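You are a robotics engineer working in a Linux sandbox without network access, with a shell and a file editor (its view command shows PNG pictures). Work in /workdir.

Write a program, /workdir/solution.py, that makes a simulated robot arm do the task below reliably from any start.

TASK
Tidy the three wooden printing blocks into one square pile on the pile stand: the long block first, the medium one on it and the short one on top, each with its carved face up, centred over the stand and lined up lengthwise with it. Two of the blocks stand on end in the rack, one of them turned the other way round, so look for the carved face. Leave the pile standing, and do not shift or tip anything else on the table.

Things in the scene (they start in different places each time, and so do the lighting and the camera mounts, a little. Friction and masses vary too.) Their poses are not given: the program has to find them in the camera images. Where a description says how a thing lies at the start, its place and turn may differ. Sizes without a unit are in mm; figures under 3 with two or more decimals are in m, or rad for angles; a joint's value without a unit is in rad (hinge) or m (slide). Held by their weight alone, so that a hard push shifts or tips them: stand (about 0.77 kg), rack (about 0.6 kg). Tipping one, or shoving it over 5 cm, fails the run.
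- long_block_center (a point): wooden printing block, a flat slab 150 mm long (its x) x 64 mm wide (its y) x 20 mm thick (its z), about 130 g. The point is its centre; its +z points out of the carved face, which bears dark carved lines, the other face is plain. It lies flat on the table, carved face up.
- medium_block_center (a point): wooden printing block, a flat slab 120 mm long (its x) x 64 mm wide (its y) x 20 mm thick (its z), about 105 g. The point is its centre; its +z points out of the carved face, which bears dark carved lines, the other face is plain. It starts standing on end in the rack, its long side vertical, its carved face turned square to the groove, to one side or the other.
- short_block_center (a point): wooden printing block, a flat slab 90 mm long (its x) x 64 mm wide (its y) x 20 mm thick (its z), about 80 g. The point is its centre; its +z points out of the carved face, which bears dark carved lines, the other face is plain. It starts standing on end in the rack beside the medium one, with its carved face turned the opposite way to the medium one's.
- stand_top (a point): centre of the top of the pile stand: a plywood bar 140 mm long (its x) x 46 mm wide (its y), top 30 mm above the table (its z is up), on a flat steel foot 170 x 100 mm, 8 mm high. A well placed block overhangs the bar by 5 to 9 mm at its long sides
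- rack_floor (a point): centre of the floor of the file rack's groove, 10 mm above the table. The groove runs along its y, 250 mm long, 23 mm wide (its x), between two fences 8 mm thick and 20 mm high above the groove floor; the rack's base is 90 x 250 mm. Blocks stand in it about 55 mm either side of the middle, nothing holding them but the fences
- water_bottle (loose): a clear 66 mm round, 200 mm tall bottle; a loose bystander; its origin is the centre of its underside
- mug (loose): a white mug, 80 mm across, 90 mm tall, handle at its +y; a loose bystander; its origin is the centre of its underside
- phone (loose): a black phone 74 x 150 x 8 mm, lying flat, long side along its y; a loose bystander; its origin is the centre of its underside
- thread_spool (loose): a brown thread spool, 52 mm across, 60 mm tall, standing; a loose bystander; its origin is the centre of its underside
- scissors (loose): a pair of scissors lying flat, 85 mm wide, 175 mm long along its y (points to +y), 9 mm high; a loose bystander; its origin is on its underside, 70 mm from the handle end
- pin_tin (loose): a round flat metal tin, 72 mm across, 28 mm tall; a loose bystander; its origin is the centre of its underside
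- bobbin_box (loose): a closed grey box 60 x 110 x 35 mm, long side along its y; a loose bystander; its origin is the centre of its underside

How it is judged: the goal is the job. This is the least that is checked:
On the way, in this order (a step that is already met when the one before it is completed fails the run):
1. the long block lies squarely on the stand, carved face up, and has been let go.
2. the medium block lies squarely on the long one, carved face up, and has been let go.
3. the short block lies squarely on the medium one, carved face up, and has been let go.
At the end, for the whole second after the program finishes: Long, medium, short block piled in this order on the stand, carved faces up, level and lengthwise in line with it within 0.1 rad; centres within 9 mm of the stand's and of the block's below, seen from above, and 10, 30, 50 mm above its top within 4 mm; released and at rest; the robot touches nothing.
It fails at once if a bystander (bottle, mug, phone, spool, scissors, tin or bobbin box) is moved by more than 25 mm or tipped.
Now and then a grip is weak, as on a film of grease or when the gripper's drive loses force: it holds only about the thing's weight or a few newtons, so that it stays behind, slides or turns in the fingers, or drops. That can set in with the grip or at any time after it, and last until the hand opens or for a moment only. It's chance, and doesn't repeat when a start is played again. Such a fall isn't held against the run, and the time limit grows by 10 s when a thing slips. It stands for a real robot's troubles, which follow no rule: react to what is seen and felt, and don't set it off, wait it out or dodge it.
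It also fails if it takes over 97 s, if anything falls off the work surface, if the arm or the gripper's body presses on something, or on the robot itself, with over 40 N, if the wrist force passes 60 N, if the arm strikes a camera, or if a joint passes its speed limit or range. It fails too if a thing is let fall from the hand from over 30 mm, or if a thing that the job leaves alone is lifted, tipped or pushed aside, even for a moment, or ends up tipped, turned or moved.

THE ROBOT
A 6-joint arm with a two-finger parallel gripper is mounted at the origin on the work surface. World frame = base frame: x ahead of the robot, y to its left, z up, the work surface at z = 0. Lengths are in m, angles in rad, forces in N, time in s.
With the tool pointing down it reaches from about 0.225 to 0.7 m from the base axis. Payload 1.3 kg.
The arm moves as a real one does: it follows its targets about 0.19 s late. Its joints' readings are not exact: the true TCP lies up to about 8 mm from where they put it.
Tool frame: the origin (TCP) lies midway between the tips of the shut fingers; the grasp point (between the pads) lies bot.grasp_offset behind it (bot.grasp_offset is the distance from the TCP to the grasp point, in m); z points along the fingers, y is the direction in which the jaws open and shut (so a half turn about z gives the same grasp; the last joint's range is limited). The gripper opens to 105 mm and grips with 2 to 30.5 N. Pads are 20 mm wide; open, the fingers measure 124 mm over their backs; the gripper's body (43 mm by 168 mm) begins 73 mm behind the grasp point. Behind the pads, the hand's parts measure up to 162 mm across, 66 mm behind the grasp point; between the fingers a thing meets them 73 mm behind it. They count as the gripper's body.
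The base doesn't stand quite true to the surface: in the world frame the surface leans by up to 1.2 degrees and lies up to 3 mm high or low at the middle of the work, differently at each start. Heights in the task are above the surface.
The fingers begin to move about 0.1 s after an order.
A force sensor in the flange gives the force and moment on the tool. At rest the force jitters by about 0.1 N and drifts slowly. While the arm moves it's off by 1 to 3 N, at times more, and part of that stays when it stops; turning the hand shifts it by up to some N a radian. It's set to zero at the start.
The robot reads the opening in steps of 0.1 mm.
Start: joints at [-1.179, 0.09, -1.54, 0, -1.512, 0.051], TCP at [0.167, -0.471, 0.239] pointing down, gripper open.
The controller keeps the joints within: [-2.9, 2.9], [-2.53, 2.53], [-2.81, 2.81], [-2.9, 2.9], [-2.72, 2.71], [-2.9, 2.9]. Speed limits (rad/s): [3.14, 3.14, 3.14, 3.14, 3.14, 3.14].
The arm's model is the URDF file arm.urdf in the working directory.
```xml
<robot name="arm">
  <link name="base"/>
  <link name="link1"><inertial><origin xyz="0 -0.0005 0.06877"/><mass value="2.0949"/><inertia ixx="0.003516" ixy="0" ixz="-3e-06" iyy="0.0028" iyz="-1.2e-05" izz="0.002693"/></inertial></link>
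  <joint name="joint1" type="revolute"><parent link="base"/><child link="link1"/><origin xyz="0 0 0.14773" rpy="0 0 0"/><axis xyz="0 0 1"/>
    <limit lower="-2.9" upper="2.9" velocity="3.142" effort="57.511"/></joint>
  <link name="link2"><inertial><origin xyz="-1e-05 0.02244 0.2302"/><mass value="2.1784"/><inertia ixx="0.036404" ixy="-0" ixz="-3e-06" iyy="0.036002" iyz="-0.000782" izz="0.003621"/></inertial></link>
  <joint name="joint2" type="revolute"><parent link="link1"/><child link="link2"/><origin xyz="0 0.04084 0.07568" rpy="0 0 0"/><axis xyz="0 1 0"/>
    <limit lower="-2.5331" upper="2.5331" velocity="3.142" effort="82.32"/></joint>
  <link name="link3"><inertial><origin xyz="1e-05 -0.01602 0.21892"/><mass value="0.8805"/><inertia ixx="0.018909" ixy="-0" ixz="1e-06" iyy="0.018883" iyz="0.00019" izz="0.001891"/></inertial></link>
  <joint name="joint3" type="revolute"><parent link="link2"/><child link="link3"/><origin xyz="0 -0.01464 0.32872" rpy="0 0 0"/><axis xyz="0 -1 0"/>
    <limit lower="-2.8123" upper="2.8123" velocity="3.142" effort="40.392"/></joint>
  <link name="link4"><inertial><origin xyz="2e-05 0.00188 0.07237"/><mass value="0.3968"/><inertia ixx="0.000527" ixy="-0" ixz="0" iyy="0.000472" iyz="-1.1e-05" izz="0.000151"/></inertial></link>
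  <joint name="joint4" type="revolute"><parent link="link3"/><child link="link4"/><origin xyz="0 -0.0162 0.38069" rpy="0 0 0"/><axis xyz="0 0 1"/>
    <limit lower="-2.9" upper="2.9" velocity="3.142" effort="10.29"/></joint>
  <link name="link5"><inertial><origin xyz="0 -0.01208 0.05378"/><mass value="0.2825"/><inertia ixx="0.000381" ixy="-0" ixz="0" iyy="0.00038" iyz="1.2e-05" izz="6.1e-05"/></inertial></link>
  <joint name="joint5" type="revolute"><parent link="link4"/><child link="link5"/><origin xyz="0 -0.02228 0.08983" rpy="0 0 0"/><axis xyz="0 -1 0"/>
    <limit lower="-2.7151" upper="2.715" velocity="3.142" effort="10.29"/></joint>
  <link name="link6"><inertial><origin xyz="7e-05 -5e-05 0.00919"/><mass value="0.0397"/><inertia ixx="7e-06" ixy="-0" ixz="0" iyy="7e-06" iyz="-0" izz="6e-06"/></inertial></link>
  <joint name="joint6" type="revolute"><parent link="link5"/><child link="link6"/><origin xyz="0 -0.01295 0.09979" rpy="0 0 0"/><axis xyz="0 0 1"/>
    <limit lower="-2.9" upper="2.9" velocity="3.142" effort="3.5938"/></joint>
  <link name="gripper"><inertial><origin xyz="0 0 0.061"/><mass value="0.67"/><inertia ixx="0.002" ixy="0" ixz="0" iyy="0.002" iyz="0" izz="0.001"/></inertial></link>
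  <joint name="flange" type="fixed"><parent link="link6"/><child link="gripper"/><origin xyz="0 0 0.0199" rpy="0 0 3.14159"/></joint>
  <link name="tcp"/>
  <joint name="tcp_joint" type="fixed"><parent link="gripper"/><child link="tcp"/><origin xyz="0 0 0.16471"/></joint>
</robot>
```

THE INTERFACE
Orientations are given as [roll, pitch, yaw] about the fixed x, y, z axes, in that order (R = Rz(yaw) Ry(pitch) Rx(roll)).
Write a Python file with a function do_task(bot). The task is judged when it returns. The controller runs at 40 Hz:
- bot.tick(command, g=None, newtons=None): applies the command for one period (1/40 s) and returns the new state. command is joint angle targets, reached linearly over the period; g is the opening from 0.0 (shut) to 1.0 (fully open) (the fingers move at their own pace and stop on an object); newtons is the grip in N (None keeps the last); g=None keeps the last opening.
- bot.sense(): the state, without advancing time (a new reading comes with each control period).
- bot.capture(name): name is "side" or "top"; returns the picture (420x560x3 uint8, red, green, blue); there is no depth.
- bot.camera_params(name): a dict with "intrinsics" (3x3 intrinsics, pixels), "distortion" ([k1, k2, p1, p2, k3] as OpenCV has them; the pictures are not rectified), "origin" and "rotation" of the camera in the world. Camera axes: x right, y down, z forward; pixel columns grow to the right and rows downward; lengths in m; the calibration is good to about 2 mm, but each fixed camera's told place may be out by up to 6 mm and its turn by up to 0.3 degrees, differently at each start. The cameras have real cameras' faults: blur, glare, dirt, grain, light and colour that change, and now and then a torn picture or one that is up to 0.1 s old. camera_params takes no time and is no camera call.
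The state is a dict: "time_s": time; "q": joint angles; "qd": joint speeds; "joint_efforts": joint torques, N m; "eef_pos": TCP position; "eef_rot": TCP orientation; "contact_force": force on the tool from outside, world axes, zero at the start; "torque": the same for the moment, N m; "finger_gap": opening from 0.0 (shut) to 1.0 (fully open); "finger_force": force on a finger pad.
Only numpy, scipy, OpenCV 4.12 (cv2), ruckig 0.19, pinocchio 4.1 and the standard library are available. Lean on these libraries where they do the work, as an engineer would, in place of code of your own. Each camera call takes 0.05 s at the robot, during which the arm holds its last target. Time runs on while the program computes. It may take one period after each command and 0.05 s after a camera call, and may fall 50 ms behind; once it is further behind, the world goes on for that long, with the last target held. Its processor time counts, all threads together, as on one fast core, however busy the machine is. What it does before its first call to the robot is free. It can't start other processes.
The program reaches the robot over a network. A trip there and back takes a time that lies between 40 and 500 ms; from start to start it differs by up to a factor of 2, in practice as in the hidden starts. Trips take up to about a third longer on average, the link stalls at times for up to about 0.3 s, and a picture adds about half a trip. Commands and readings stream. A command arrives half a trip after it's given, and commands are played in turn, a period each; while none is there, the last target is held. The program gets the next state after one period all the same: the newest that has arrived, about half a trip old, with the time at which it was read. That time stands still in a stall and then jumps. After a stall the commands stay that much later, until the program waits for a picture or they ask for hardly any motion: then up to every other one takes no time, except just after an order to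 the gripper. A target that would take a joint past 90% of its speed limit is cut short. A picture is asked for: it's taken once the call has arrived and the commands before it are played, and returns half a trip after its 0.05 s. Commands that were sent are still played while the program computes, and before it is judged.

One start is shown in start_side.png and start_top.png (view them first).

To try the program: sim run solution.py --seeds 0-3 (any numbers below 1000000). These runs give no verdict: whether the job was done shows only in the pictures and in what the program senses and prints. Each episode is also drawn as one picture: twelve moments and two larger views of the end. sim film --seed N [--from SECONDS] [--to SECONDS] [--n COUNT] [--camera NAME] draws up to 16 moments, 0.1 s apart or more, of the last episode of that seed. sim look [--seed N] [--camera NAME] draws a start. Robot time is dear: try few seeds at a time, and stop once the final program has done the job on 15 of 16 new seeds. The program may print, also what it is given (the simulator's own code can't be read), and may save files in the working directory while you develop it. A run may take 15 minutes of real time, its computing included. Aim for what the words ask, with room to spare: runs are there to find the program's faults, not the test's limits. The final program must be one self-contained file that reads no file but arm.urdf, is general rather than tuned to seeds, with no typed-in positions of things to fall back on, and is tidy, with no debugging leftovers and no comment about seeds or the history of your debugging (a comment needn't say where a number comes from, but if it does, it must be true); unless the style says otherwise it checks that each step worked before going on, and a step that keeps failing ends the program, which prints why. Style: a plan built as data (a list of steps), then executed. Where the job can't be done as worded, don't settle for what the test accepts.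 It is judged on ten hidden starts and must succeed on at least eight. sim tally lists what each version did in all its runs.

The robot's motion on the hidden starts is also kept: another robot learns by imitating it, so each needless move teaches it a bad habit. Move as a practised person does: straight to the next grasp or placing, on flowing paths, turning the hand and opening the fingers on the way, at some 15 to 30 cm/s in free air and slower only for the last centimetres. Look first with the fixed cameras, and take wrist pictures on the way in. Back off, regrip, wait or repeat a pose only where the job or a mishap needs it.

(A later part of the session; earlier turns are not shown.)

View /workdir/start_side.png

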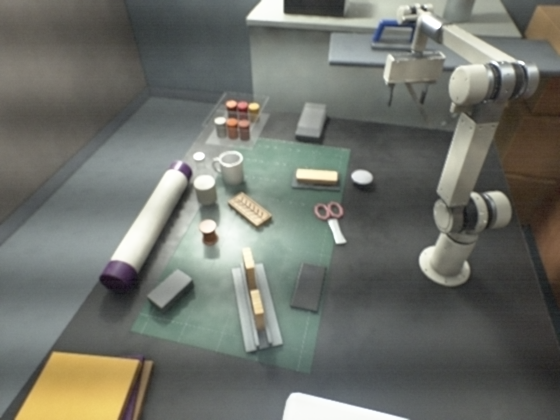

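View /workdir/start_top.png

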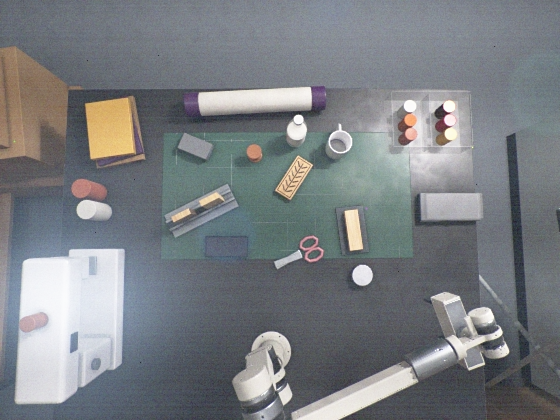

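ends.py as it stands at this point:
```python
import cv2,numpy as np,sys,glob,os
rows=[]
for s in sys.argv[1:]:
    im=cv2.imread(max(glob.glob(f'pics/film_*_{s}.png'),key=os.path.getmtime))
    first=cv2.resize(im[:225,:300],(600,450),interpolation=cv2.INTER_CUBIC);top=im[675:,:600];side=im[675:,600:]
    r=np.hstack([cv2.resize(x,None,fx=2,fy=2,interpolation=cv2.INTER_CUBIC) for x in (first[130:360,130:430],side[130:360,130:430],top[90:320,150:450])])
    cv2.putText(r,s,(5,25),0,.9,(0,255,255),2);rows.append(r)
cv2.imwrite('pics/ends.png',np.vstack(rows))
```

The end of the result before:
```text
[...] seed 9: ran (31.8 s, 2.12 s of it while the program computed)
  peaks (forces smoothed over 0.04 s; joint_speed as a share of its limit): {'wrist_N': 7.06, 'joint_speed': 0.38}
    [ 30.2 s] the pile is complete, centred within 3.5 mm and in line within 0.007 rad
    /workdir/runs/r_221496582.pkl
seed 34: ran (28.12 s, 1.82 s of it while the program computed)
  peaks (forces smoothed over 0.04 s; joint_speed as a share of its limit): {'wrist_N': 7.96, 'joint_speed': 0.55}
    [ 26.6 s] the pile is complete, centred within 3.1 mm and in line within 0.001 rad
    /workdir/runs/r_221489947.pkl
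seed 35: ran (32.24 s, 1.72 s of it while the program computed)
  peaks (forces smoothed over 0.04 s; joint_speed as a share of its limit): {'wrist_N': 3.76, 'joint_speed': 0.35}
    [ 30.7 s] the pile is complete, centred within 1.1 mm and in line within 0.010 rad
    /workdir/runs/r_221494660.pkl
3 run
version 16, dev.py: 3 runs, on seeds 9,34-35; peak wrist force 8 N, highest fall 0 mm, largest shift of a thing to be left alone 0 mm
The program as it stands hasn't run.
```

```bash
cd /workdir; awk 'length>120' solution.py; md5sum solution.py; rm final.log; for r in 200-203 204-207; do sim run solution.py --seeds $r 2>&1 | tee -a final.log | grep -vE "(pick|place) the .*\(pile|printed|drawn|finish"; done; sim tally | tail -1; python ends.py 200 201 202 203; cp pics/ends.png pics/endsA.png; python ends.py 204 205 206 207
```

View /workdir/pics/endsA.png

View /workdir/pics/ends.png

```text
c962ff773bb38897402ca532475e690a  solution.py
seed 200: ran (31.8 s, 2.33 s of it while the program computed)
  peaks (forces smoothed over 0.04 s; joint_speed as a share of its limit): {'wrist_N': 7.11, 'joint_speed': 0.54}
    [  5.3 s] the block has left the fingers
    [  5.3 s] recover
    [ 30.3 s] the pile is complete, centred within 3.8 mm and in line within 0.013 rad
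seed 201: ran (27.38 s, 1.86 s of it while the program computed)
  peaks (forces smoothed over 0.04 s; joint_speed as a share of its limit): {'wrist_N': 5.75, 'joint_speed': 0.55}
    [ 25.8 s] the pile is complete, centred within 4.4 mm and in line within 0.019 rad
seed 202: ran (28.86 s, 1.75 s of it while the program computed)
  peaks (forces smoothed over 0.04 s; joint_speed as a share of its limit): {'wrist_N': 8.07, 'joint_speed': 0.59}
    [ 27.3 s] the pile is complete, centred within 2.2 mm and in line within 0.014 rad
seed 203: ran (32.83 s, 2.17 s of it while the program computed)
  peaks (forces smoothed over 0.04 s; joint_speed as a share of its limit): {'wrist_N': 5.49, 'joint_speed': 0.52}
    [ 31.3 s] the pile is complete, centred within 0.9 mm and in line within 0.009 rad
4 run
seed 204: ran (27.23 s, 1.9 s of it while the program computed)
  peaks (forces smoothed over 0.04 s; joint_speed as a share of its limit): {'wrist_N': 5.07, 'joint_speed': 0.63}
    [ 25.7 s] the pile is complete, centred within 2.3 mm and in line within 0.002 rad
seed 205: ran (31.19 s, 2.12 s of it while the program computed)
  peaks (forces smoothed over 0.04 s; joint_speed as a share of its limit): {'wrist_N': 7.04, 'joint_speed': 0.49}
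    [ 29.7 s] the pile is complete, centred within 2.5 mm and in line within 0.015 rad
seed 206: ran (27.77 s, 1.86 s of it while the program computed)
  peaks (forces smoothed over 0.04 s; joint_speed as a share of its limit): {'wrist_N': 5.98, 'joint_speed': 0.54}
    [ 26.2 s] the pile is complete, centred within 4.3 mm and in line within 0.006 rad
seed 207: ran (28.4 s, 1.83 s of it while the program computed)
  peaks (forces smoothed over 0.04 s; joint_speed as a share of its limit): {'wrist_N': 6.36, 'joint_speed': 0.54}
    [ 26.9 s] the pile is complete, centred within 1.9 mm and in line within 0.008 rad
4 run
version 17, solution.py as it stands: 8 runs, on seeds 200-207; peak wrist force 8 N, highest fall 0 mm, largest shift of a thing to be left alone 0 mm
```

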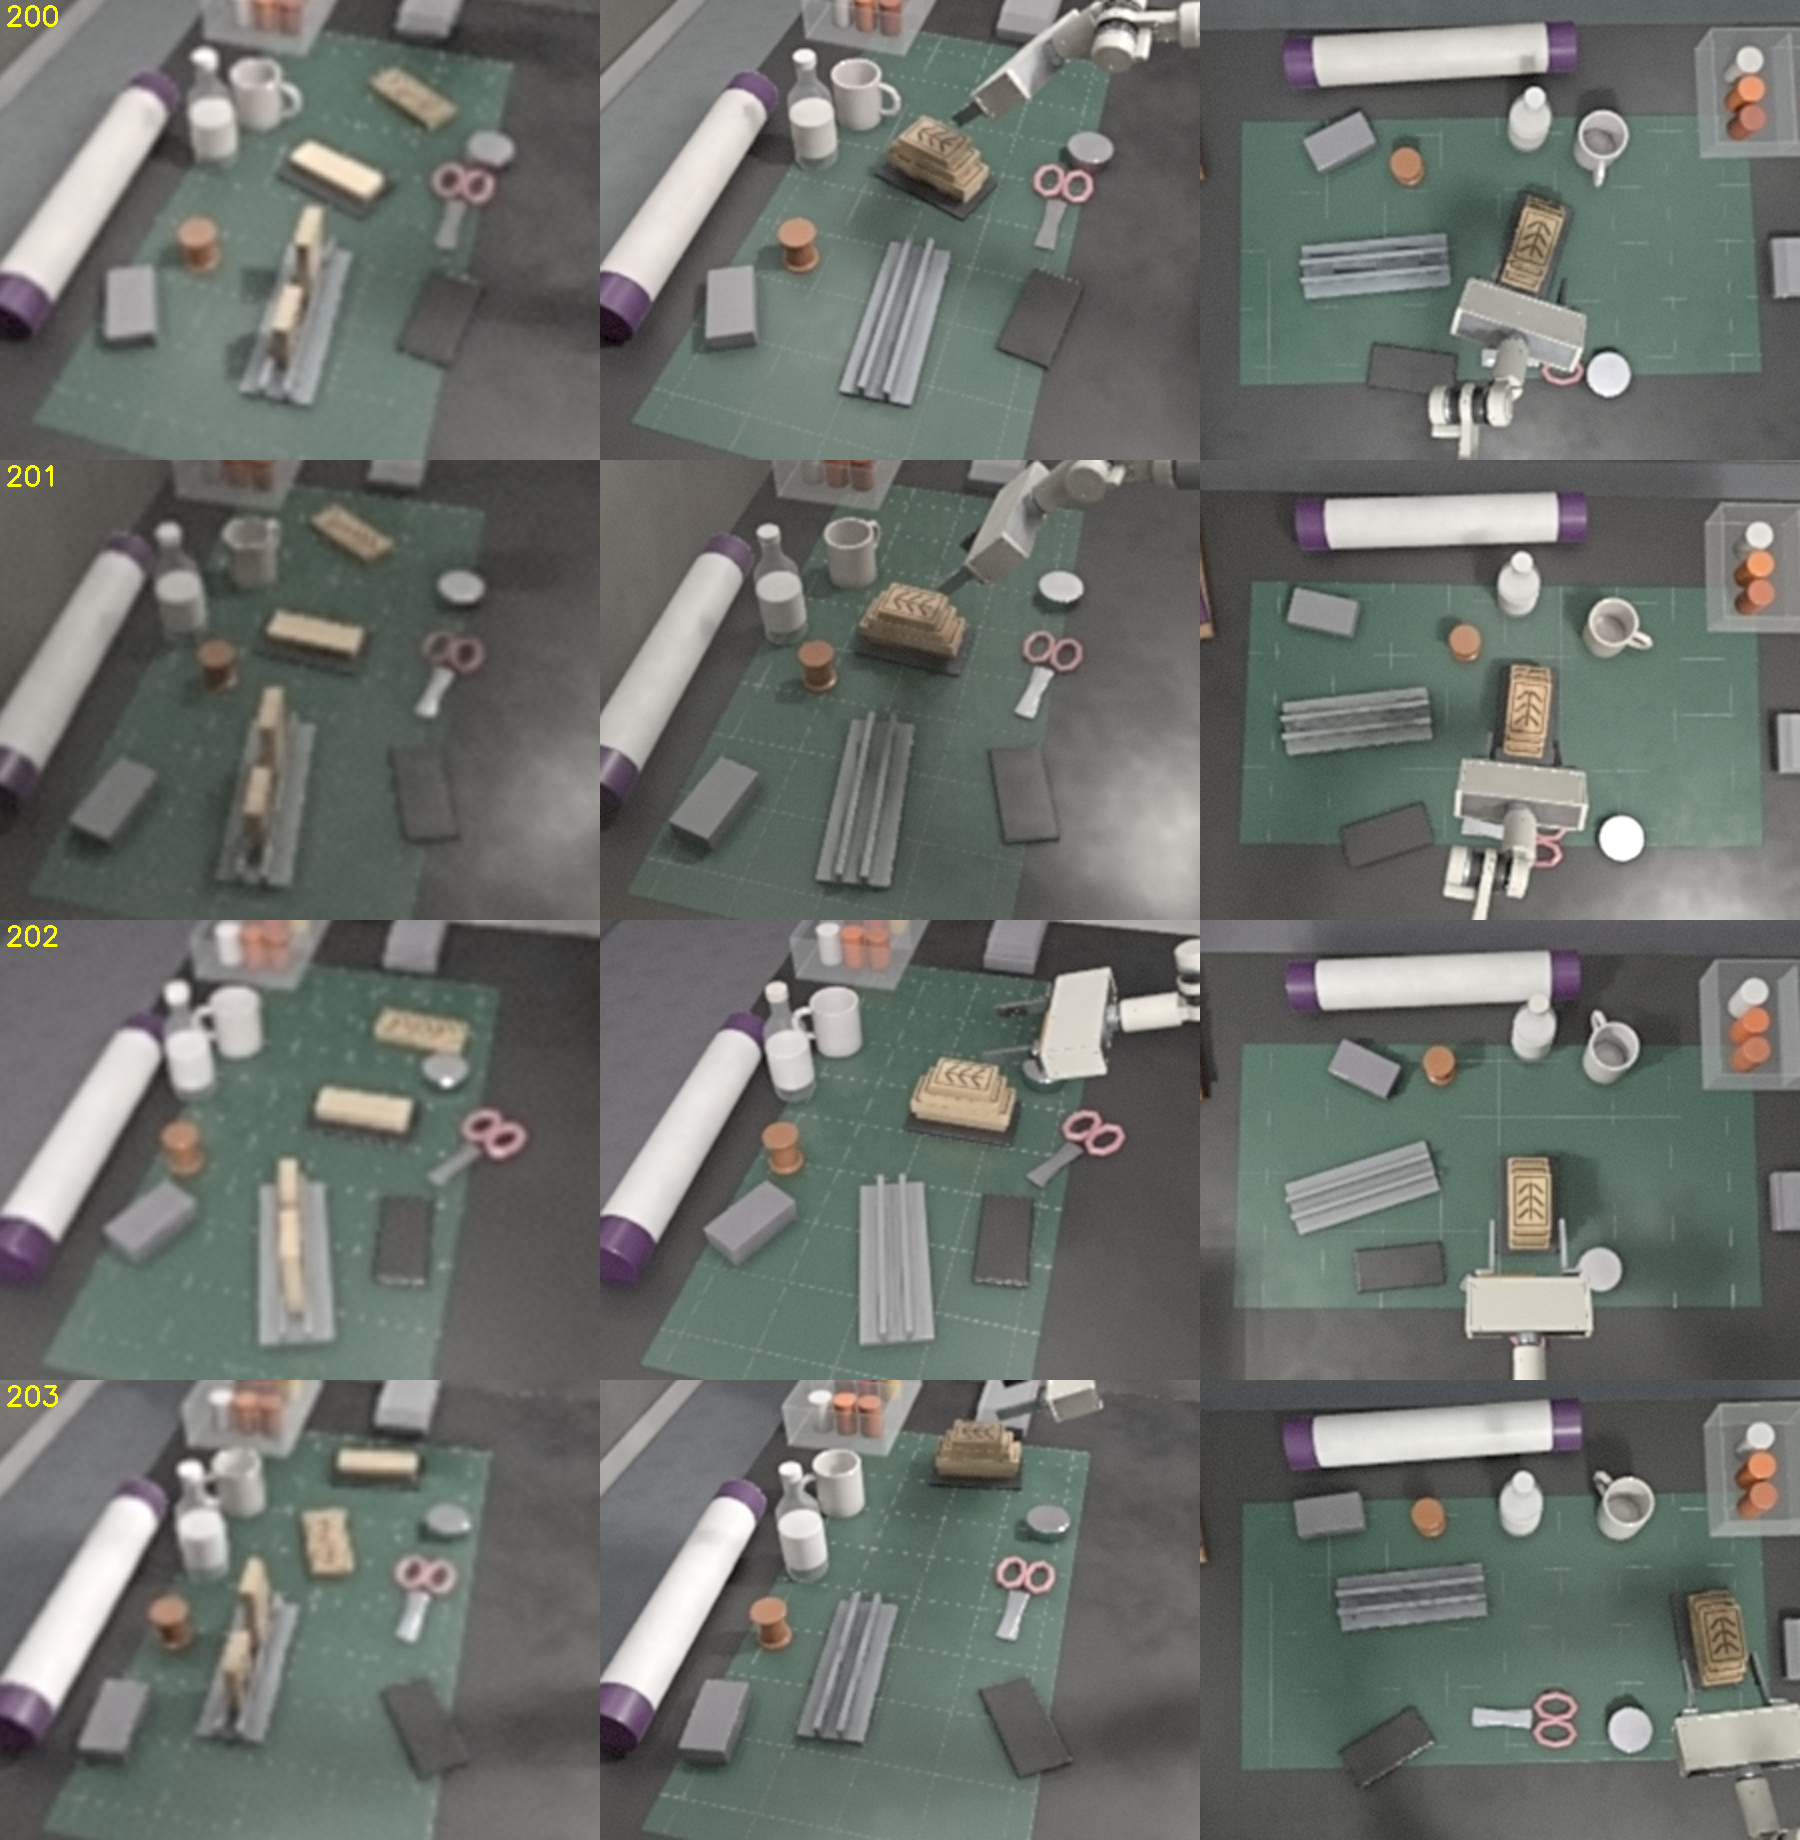

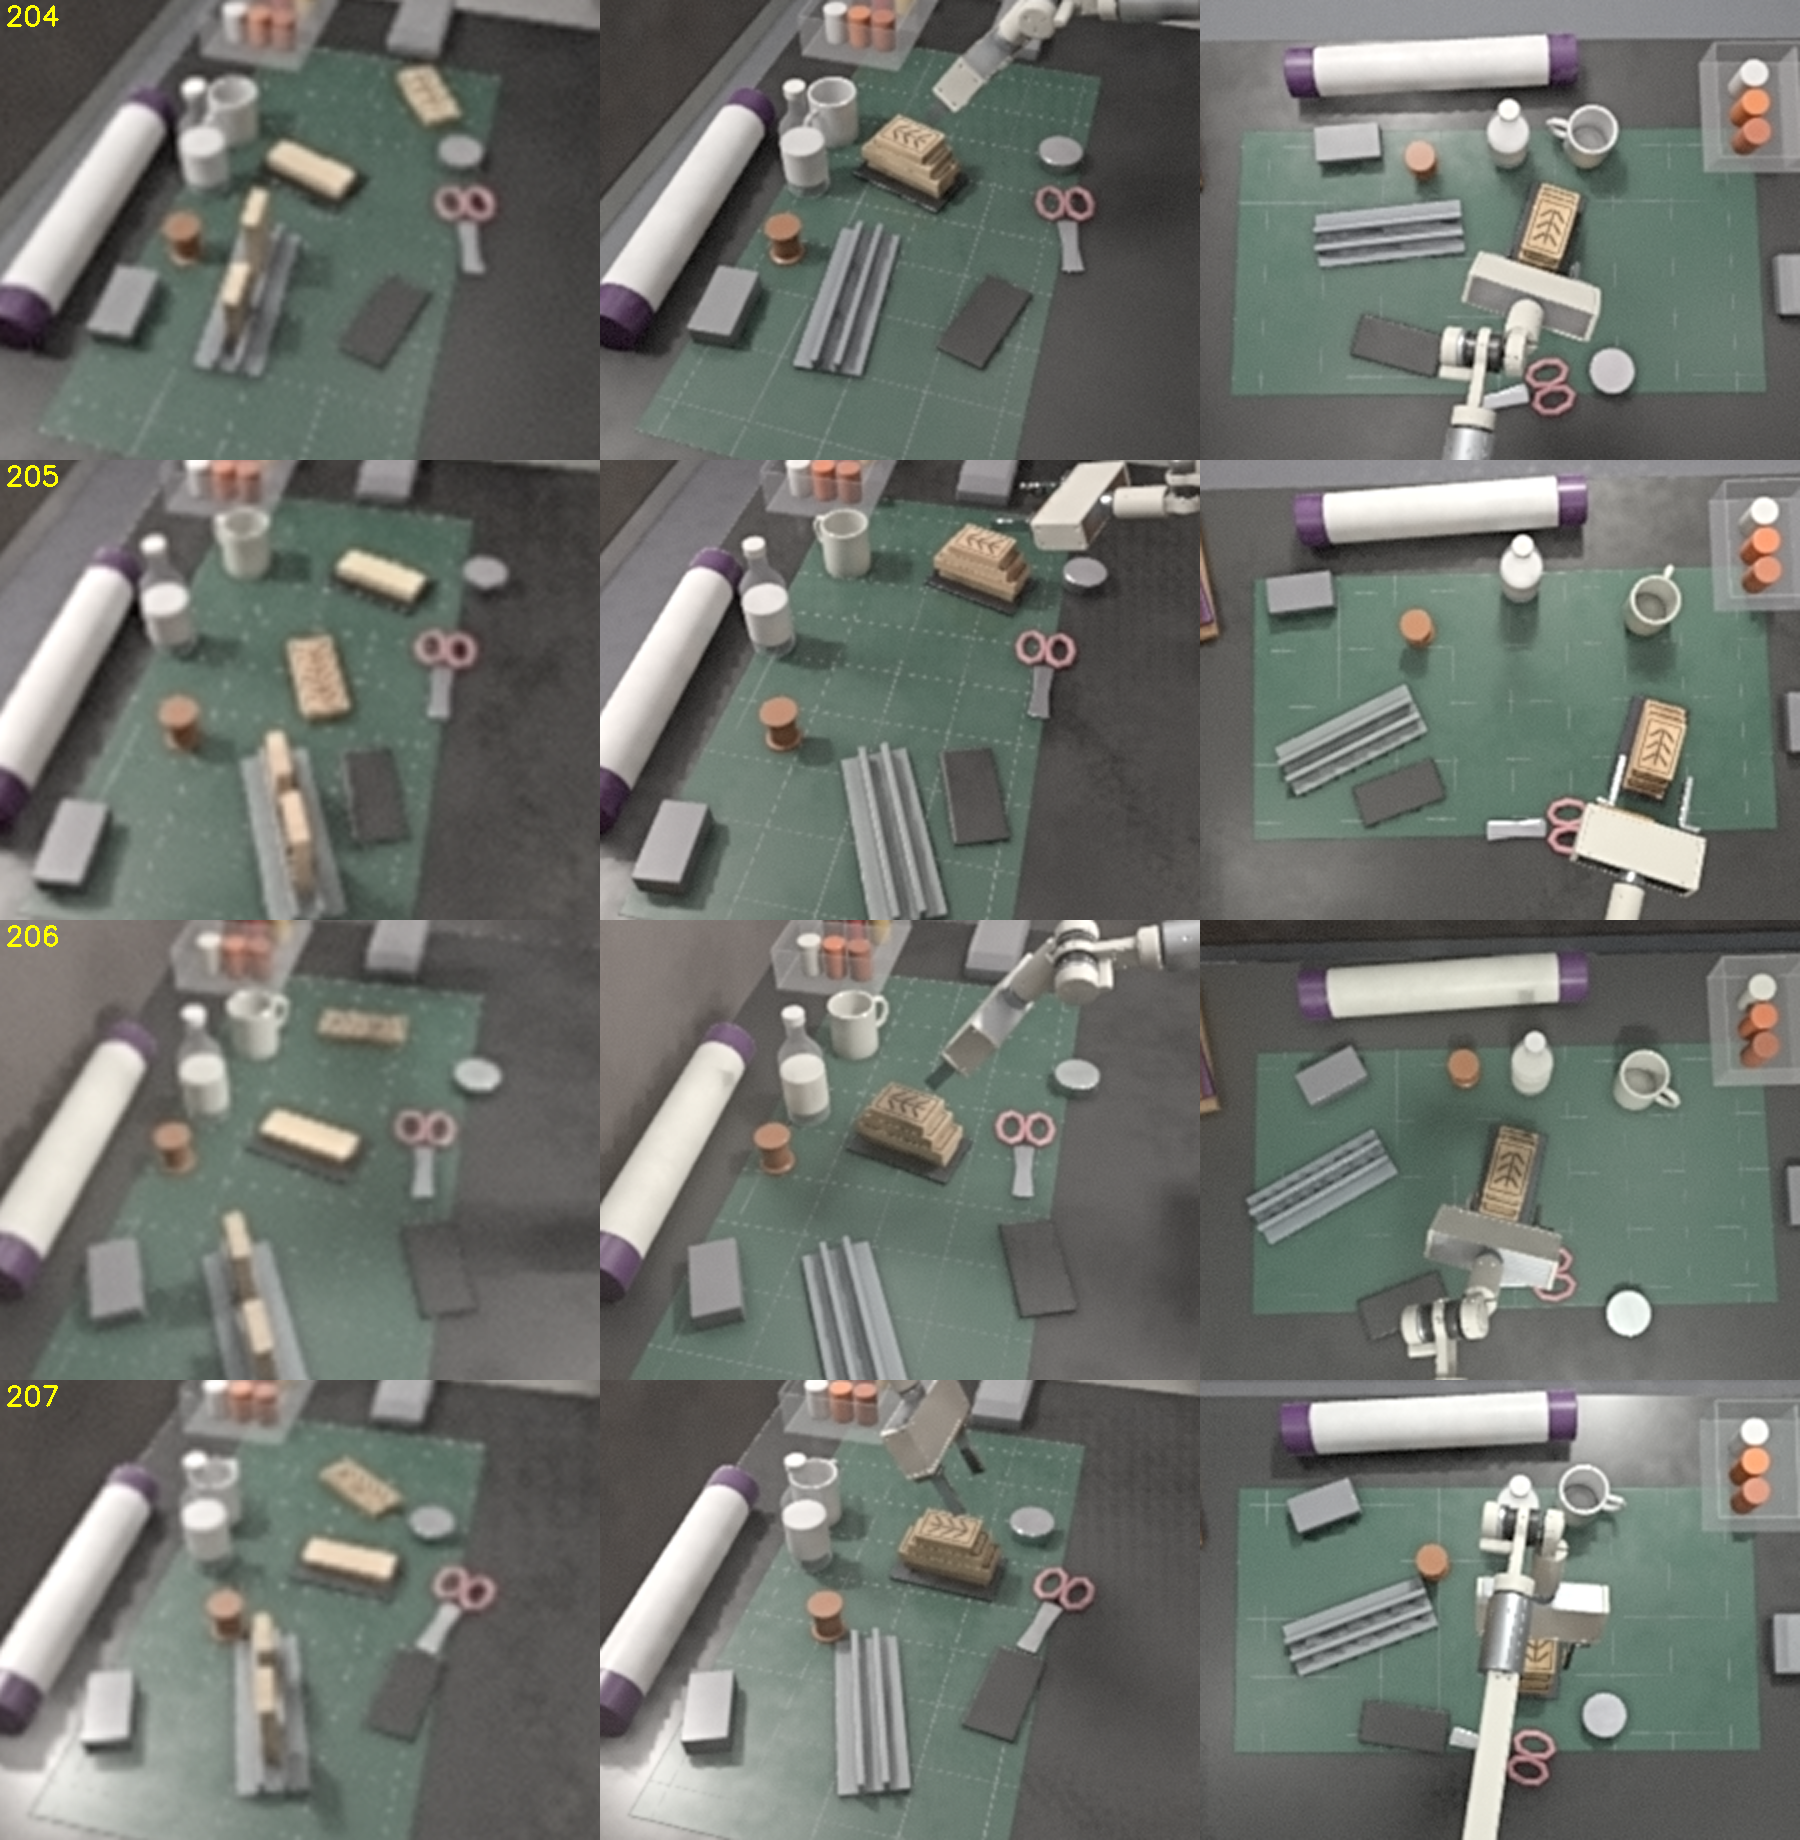

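```bash
cd /workdir; for r in 208-211 212-215; do sim run solution.py --seeds $r 2>&1 | tee -a final.log | grep -vE "(pick|place) the .*\(pile|printed|drawn|finish"; done; sim tally | tail -1; python ends.py 208 209 210 211; cp pics/ends.png pics/endsA.png; python ends.py 212 213 214 215; echo REPLAY; sim run dev.py --seeds 108,200 | grep -vE "(pick|place) the .*\(pile|printed|drawn|finish"; sim tally | tail -3
```

View /workdir/pics/endsA.png

View /workdir/pics/ends.png

```text
seed 208: ran (26.82 s, 1.84 s of it while the program computed)
  peaks (forces smoothed over 0.04 s; joint_speed as a share of its limit): {'wrist_N': 6.95, 'joint_speed': 0.46}
    [ 25.3 s] the pile is complete, centred within 0.9 mm and in line within 0.010 rad
seed 209: ran (31.51 s, 2.0 s of it while the program computed)
  peaks (forces smoothed over 0.04 s; joint_speed as a share of its limit): {'wrist_N': 6.89, 'joint_speed': 0.44}
    [ 30.0 s] the pile is complete, centred within 3.9 mm and in line within 0.008 rad
seed 210: ran (31.58 s, 1.82 s of it while the program computed)
  peaks (forces smoothed over 0.04 s; joint_speed as a share of its limit): {'wrist_N': 4.38, 'joint_speed': 0.41}
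    [ 30.1 s] the pile is complete, centred within 2.4 mm and in line within 0.011 rad
seed 211: ran (28.56 s, 1.92 s of it while the program computed)
  peaks (forces smoothed over 0.04 s; joint_speed as a share of its limit): {'wrist_N': 6.08, 'joint_speed': 0.54}
    [ 27.0 s] the pile is complete, centred within 2.0 mm and in line within 0.008 rad
4 run
seed 212: ran (31.81 s, 1.84 s of it while the program computed)
  peaks (forces smoothed over 0.04 s; joint_speed as a share of its limit): {'wrist_N': 4.5, 'joint_speed': 0.36}
    [ 30.3 s] the pile is complete, centred within 2.5 mm and in line within 0.009 rad
seed 213: ran (32.07 s, 1.97 s of it while the program computed)
  peaks (forces smoothed over 0.04 s; joint_speed as a share of its limit): {'wrist_N': 6.58, 'joint_speed': 0.43}
    [ 30.5 s] the pile is complete, centred within 2.3 mm and in line within 0.006 rad
seed 214: ran (32.07 s, 2.68 s of it while the program computed)
  peaks (forces smoothed over 0.04 s; joint_speed as a share of its limit): {'wrist_N': 8.53, 'joint_speed': 0.63}
    [  5.7 s] the block has left the fingers
    [  5.7 s] recover
    [ 30.5 s] the pile is complete, centred within 2.9 mm and in line within 0.014 rad
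seed 215: ran (28.05 s, 2.01 s of it while the program computed)
  peaks (forces smoothed over 0.04 s; joint_speed as a share of its limit): {'wrist_N': 6.77, 'joint_speed': 0.55}
    [ 26.5 s] the pile is complete, centred within 2.2 mm and in line within 0.002 rad
4 run
version 17, solution.py as it stands: 16 runs, on seeds 200-215; peak wrist force 8 N, highest fall 0 mm, largest shift of a thing to be left alone 0 mm
REPLAY
seed 108: ran (27.78 s, 1.77 s of it while the program computed)
  peaks (forces smoothed over 0.04 s; joint_speed as a share of its limit): {'wrist_N': 5.03, 'joint_speed': 0.63}
    [ 26.2 s] the pile is complete, centred within 3.2 mm and in line within 0.010 rad
    /workdir/runs/r_221861929.pkl
seed 200: ran (28.13 s, 1.59 s of it while the program computed)
  peaks (forces smoothed over 0.04 s; joint_speed as a share of its limit): {'wrist_N': 5.69, 'joint_speed': 0.54}
    [ 26.6 s] the pile is complete, centred within 3.7 mm and in line within 0.010 rad
    /workdir/runs/r_221856919.pkl
2 run
version 15, solution.py: 16 runs, on seeds 100-115; peak wrist force 8 N, highest fall 0 mm, largest shift of a thing to be left alone 5 mm
version 16, dev.py: 5 runs, on seeds 9,34-35,108,200; peak wrist force 8 N, highest fall 0 mm, largest shift of a thing to be left alone 0 mm
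version 17, solution.py as it stands: 16 runs, on seeds 200-215; peak wrist force 8 N, highest fall 0 mm, largest shift of a thing to be left alone 0 mm
```

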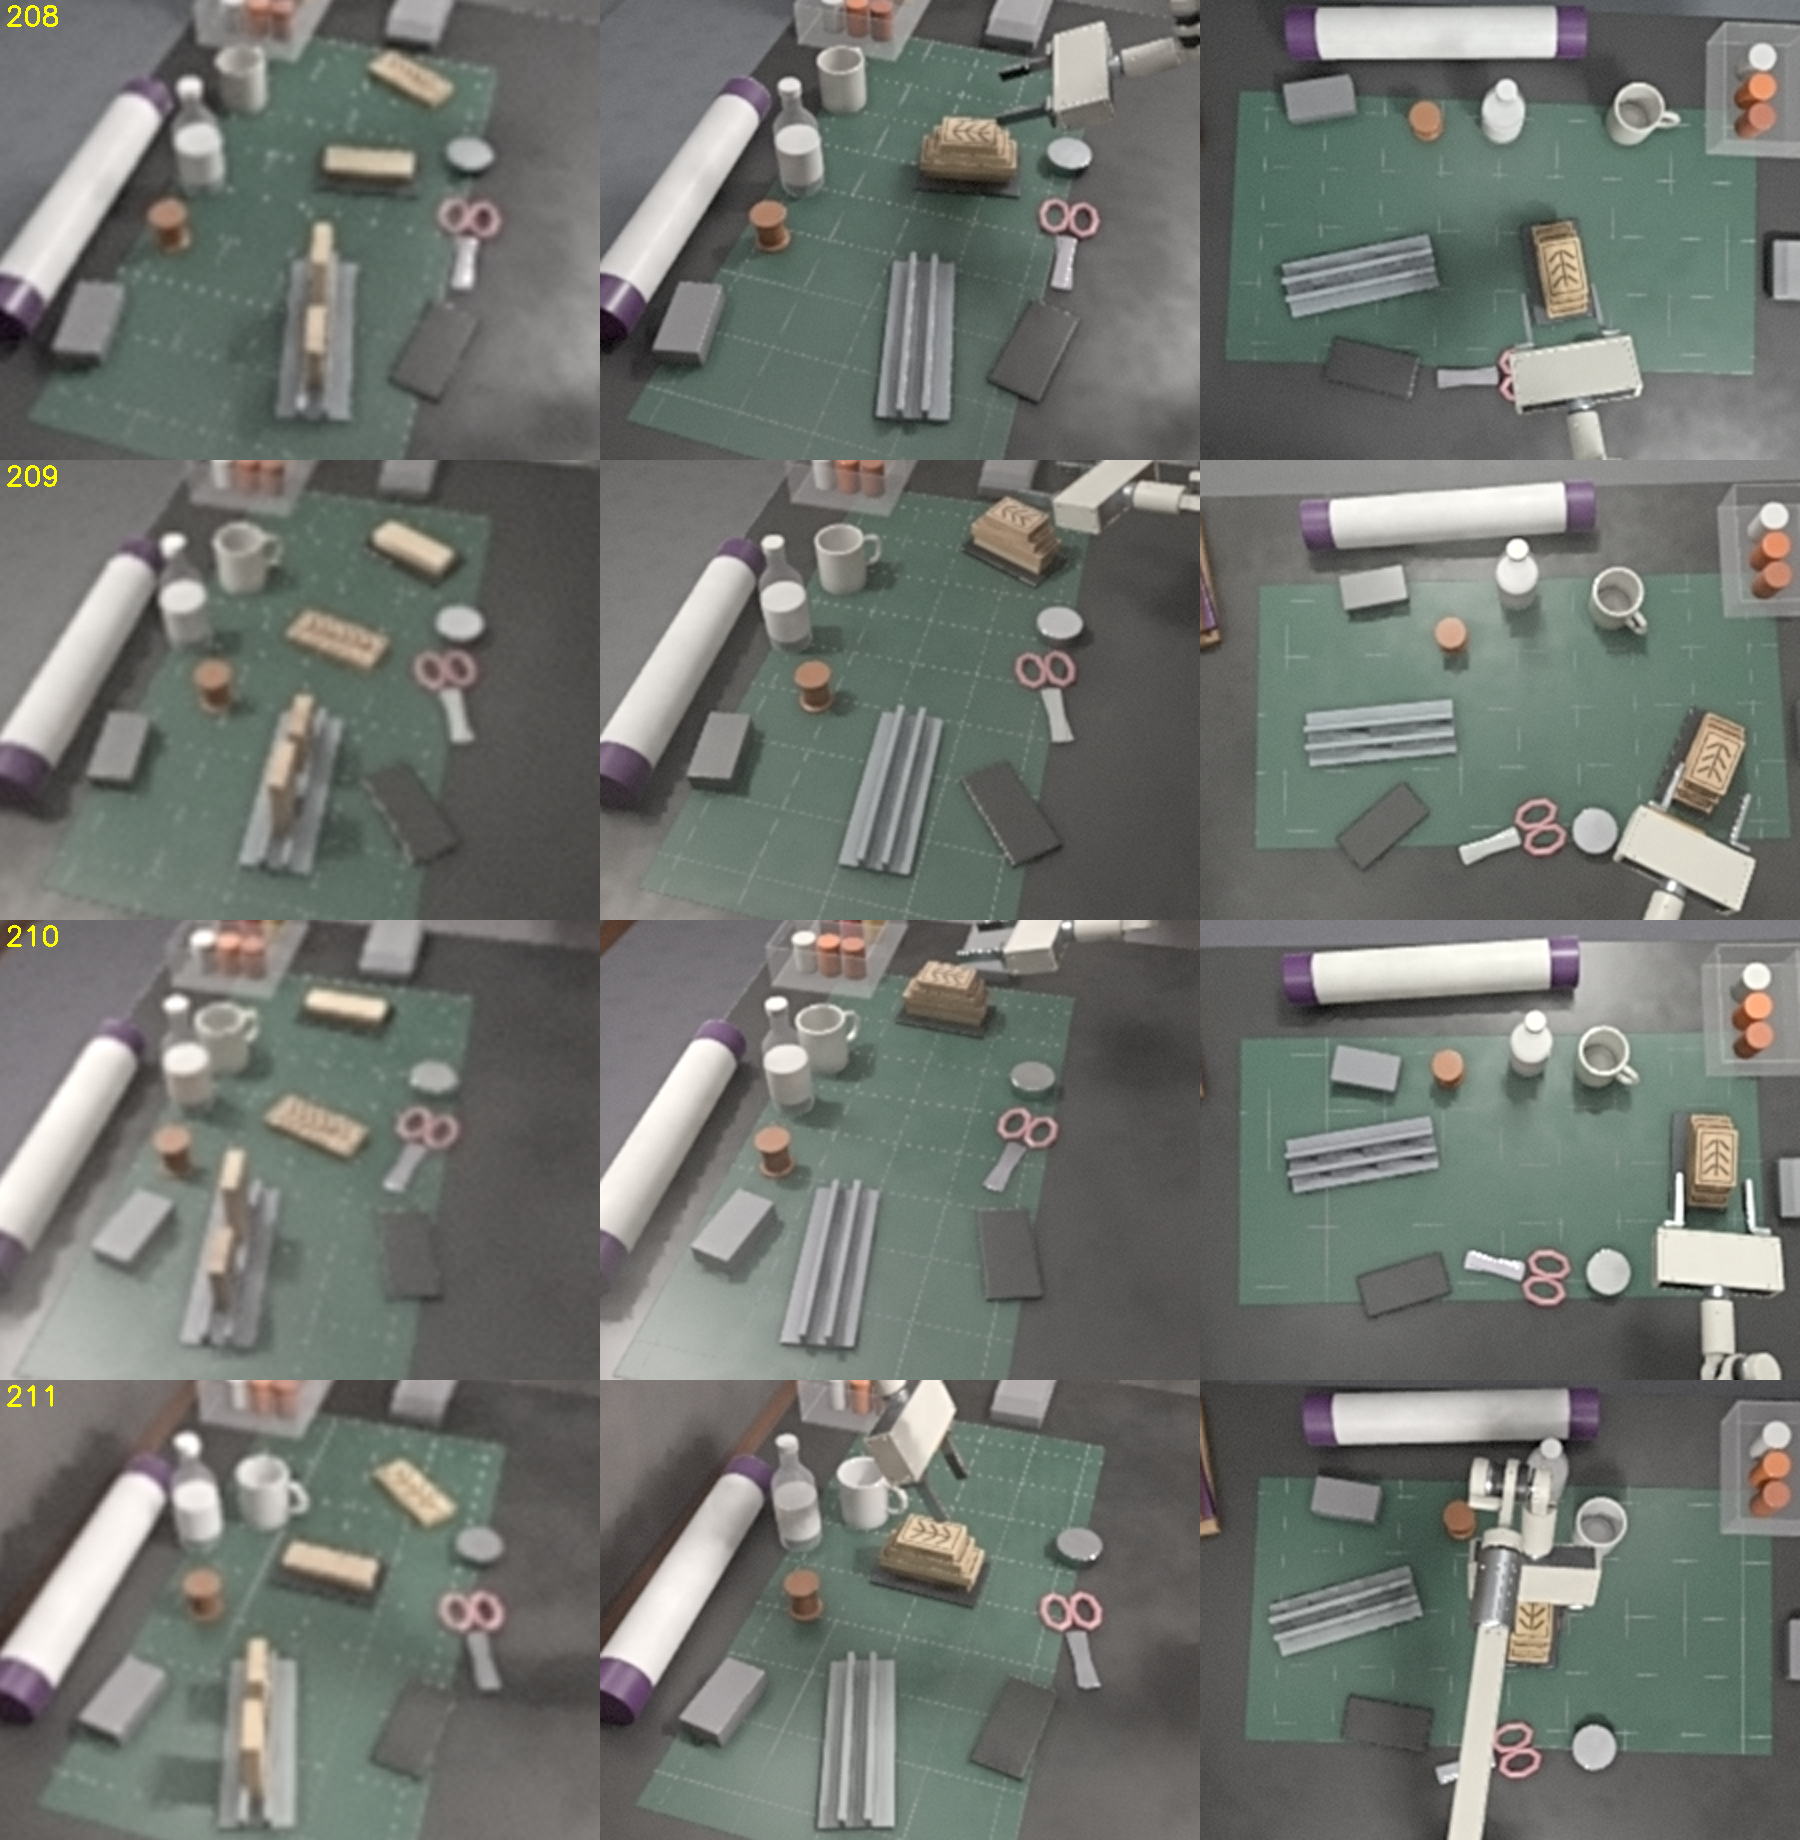

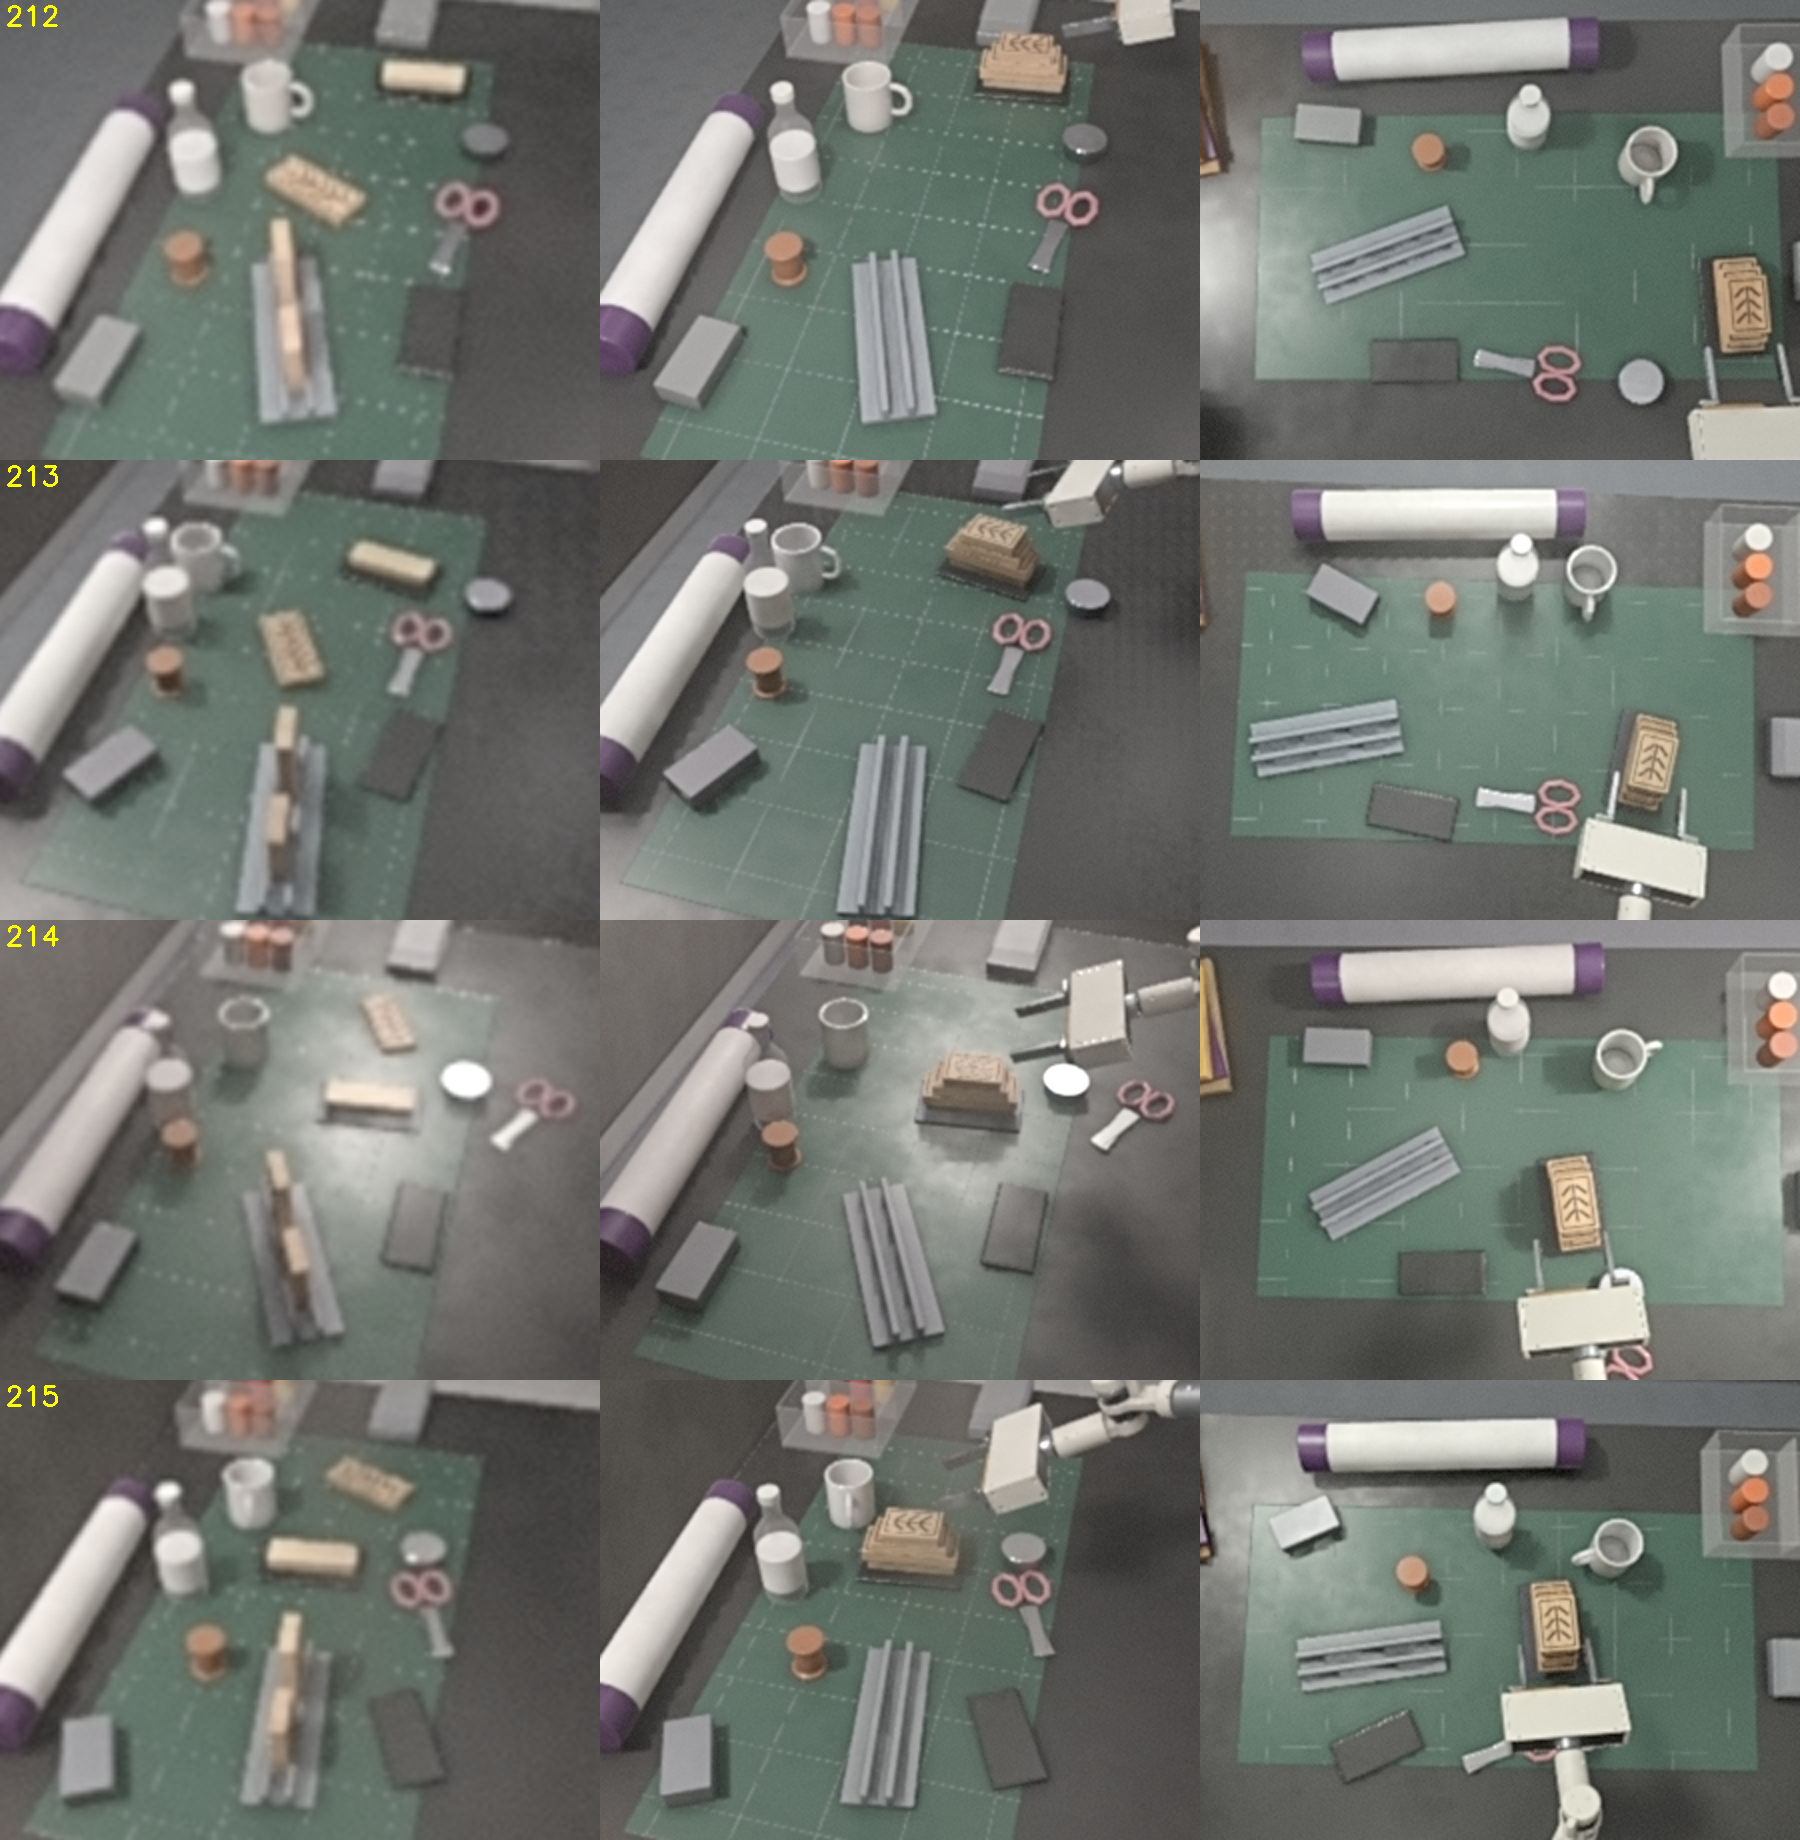

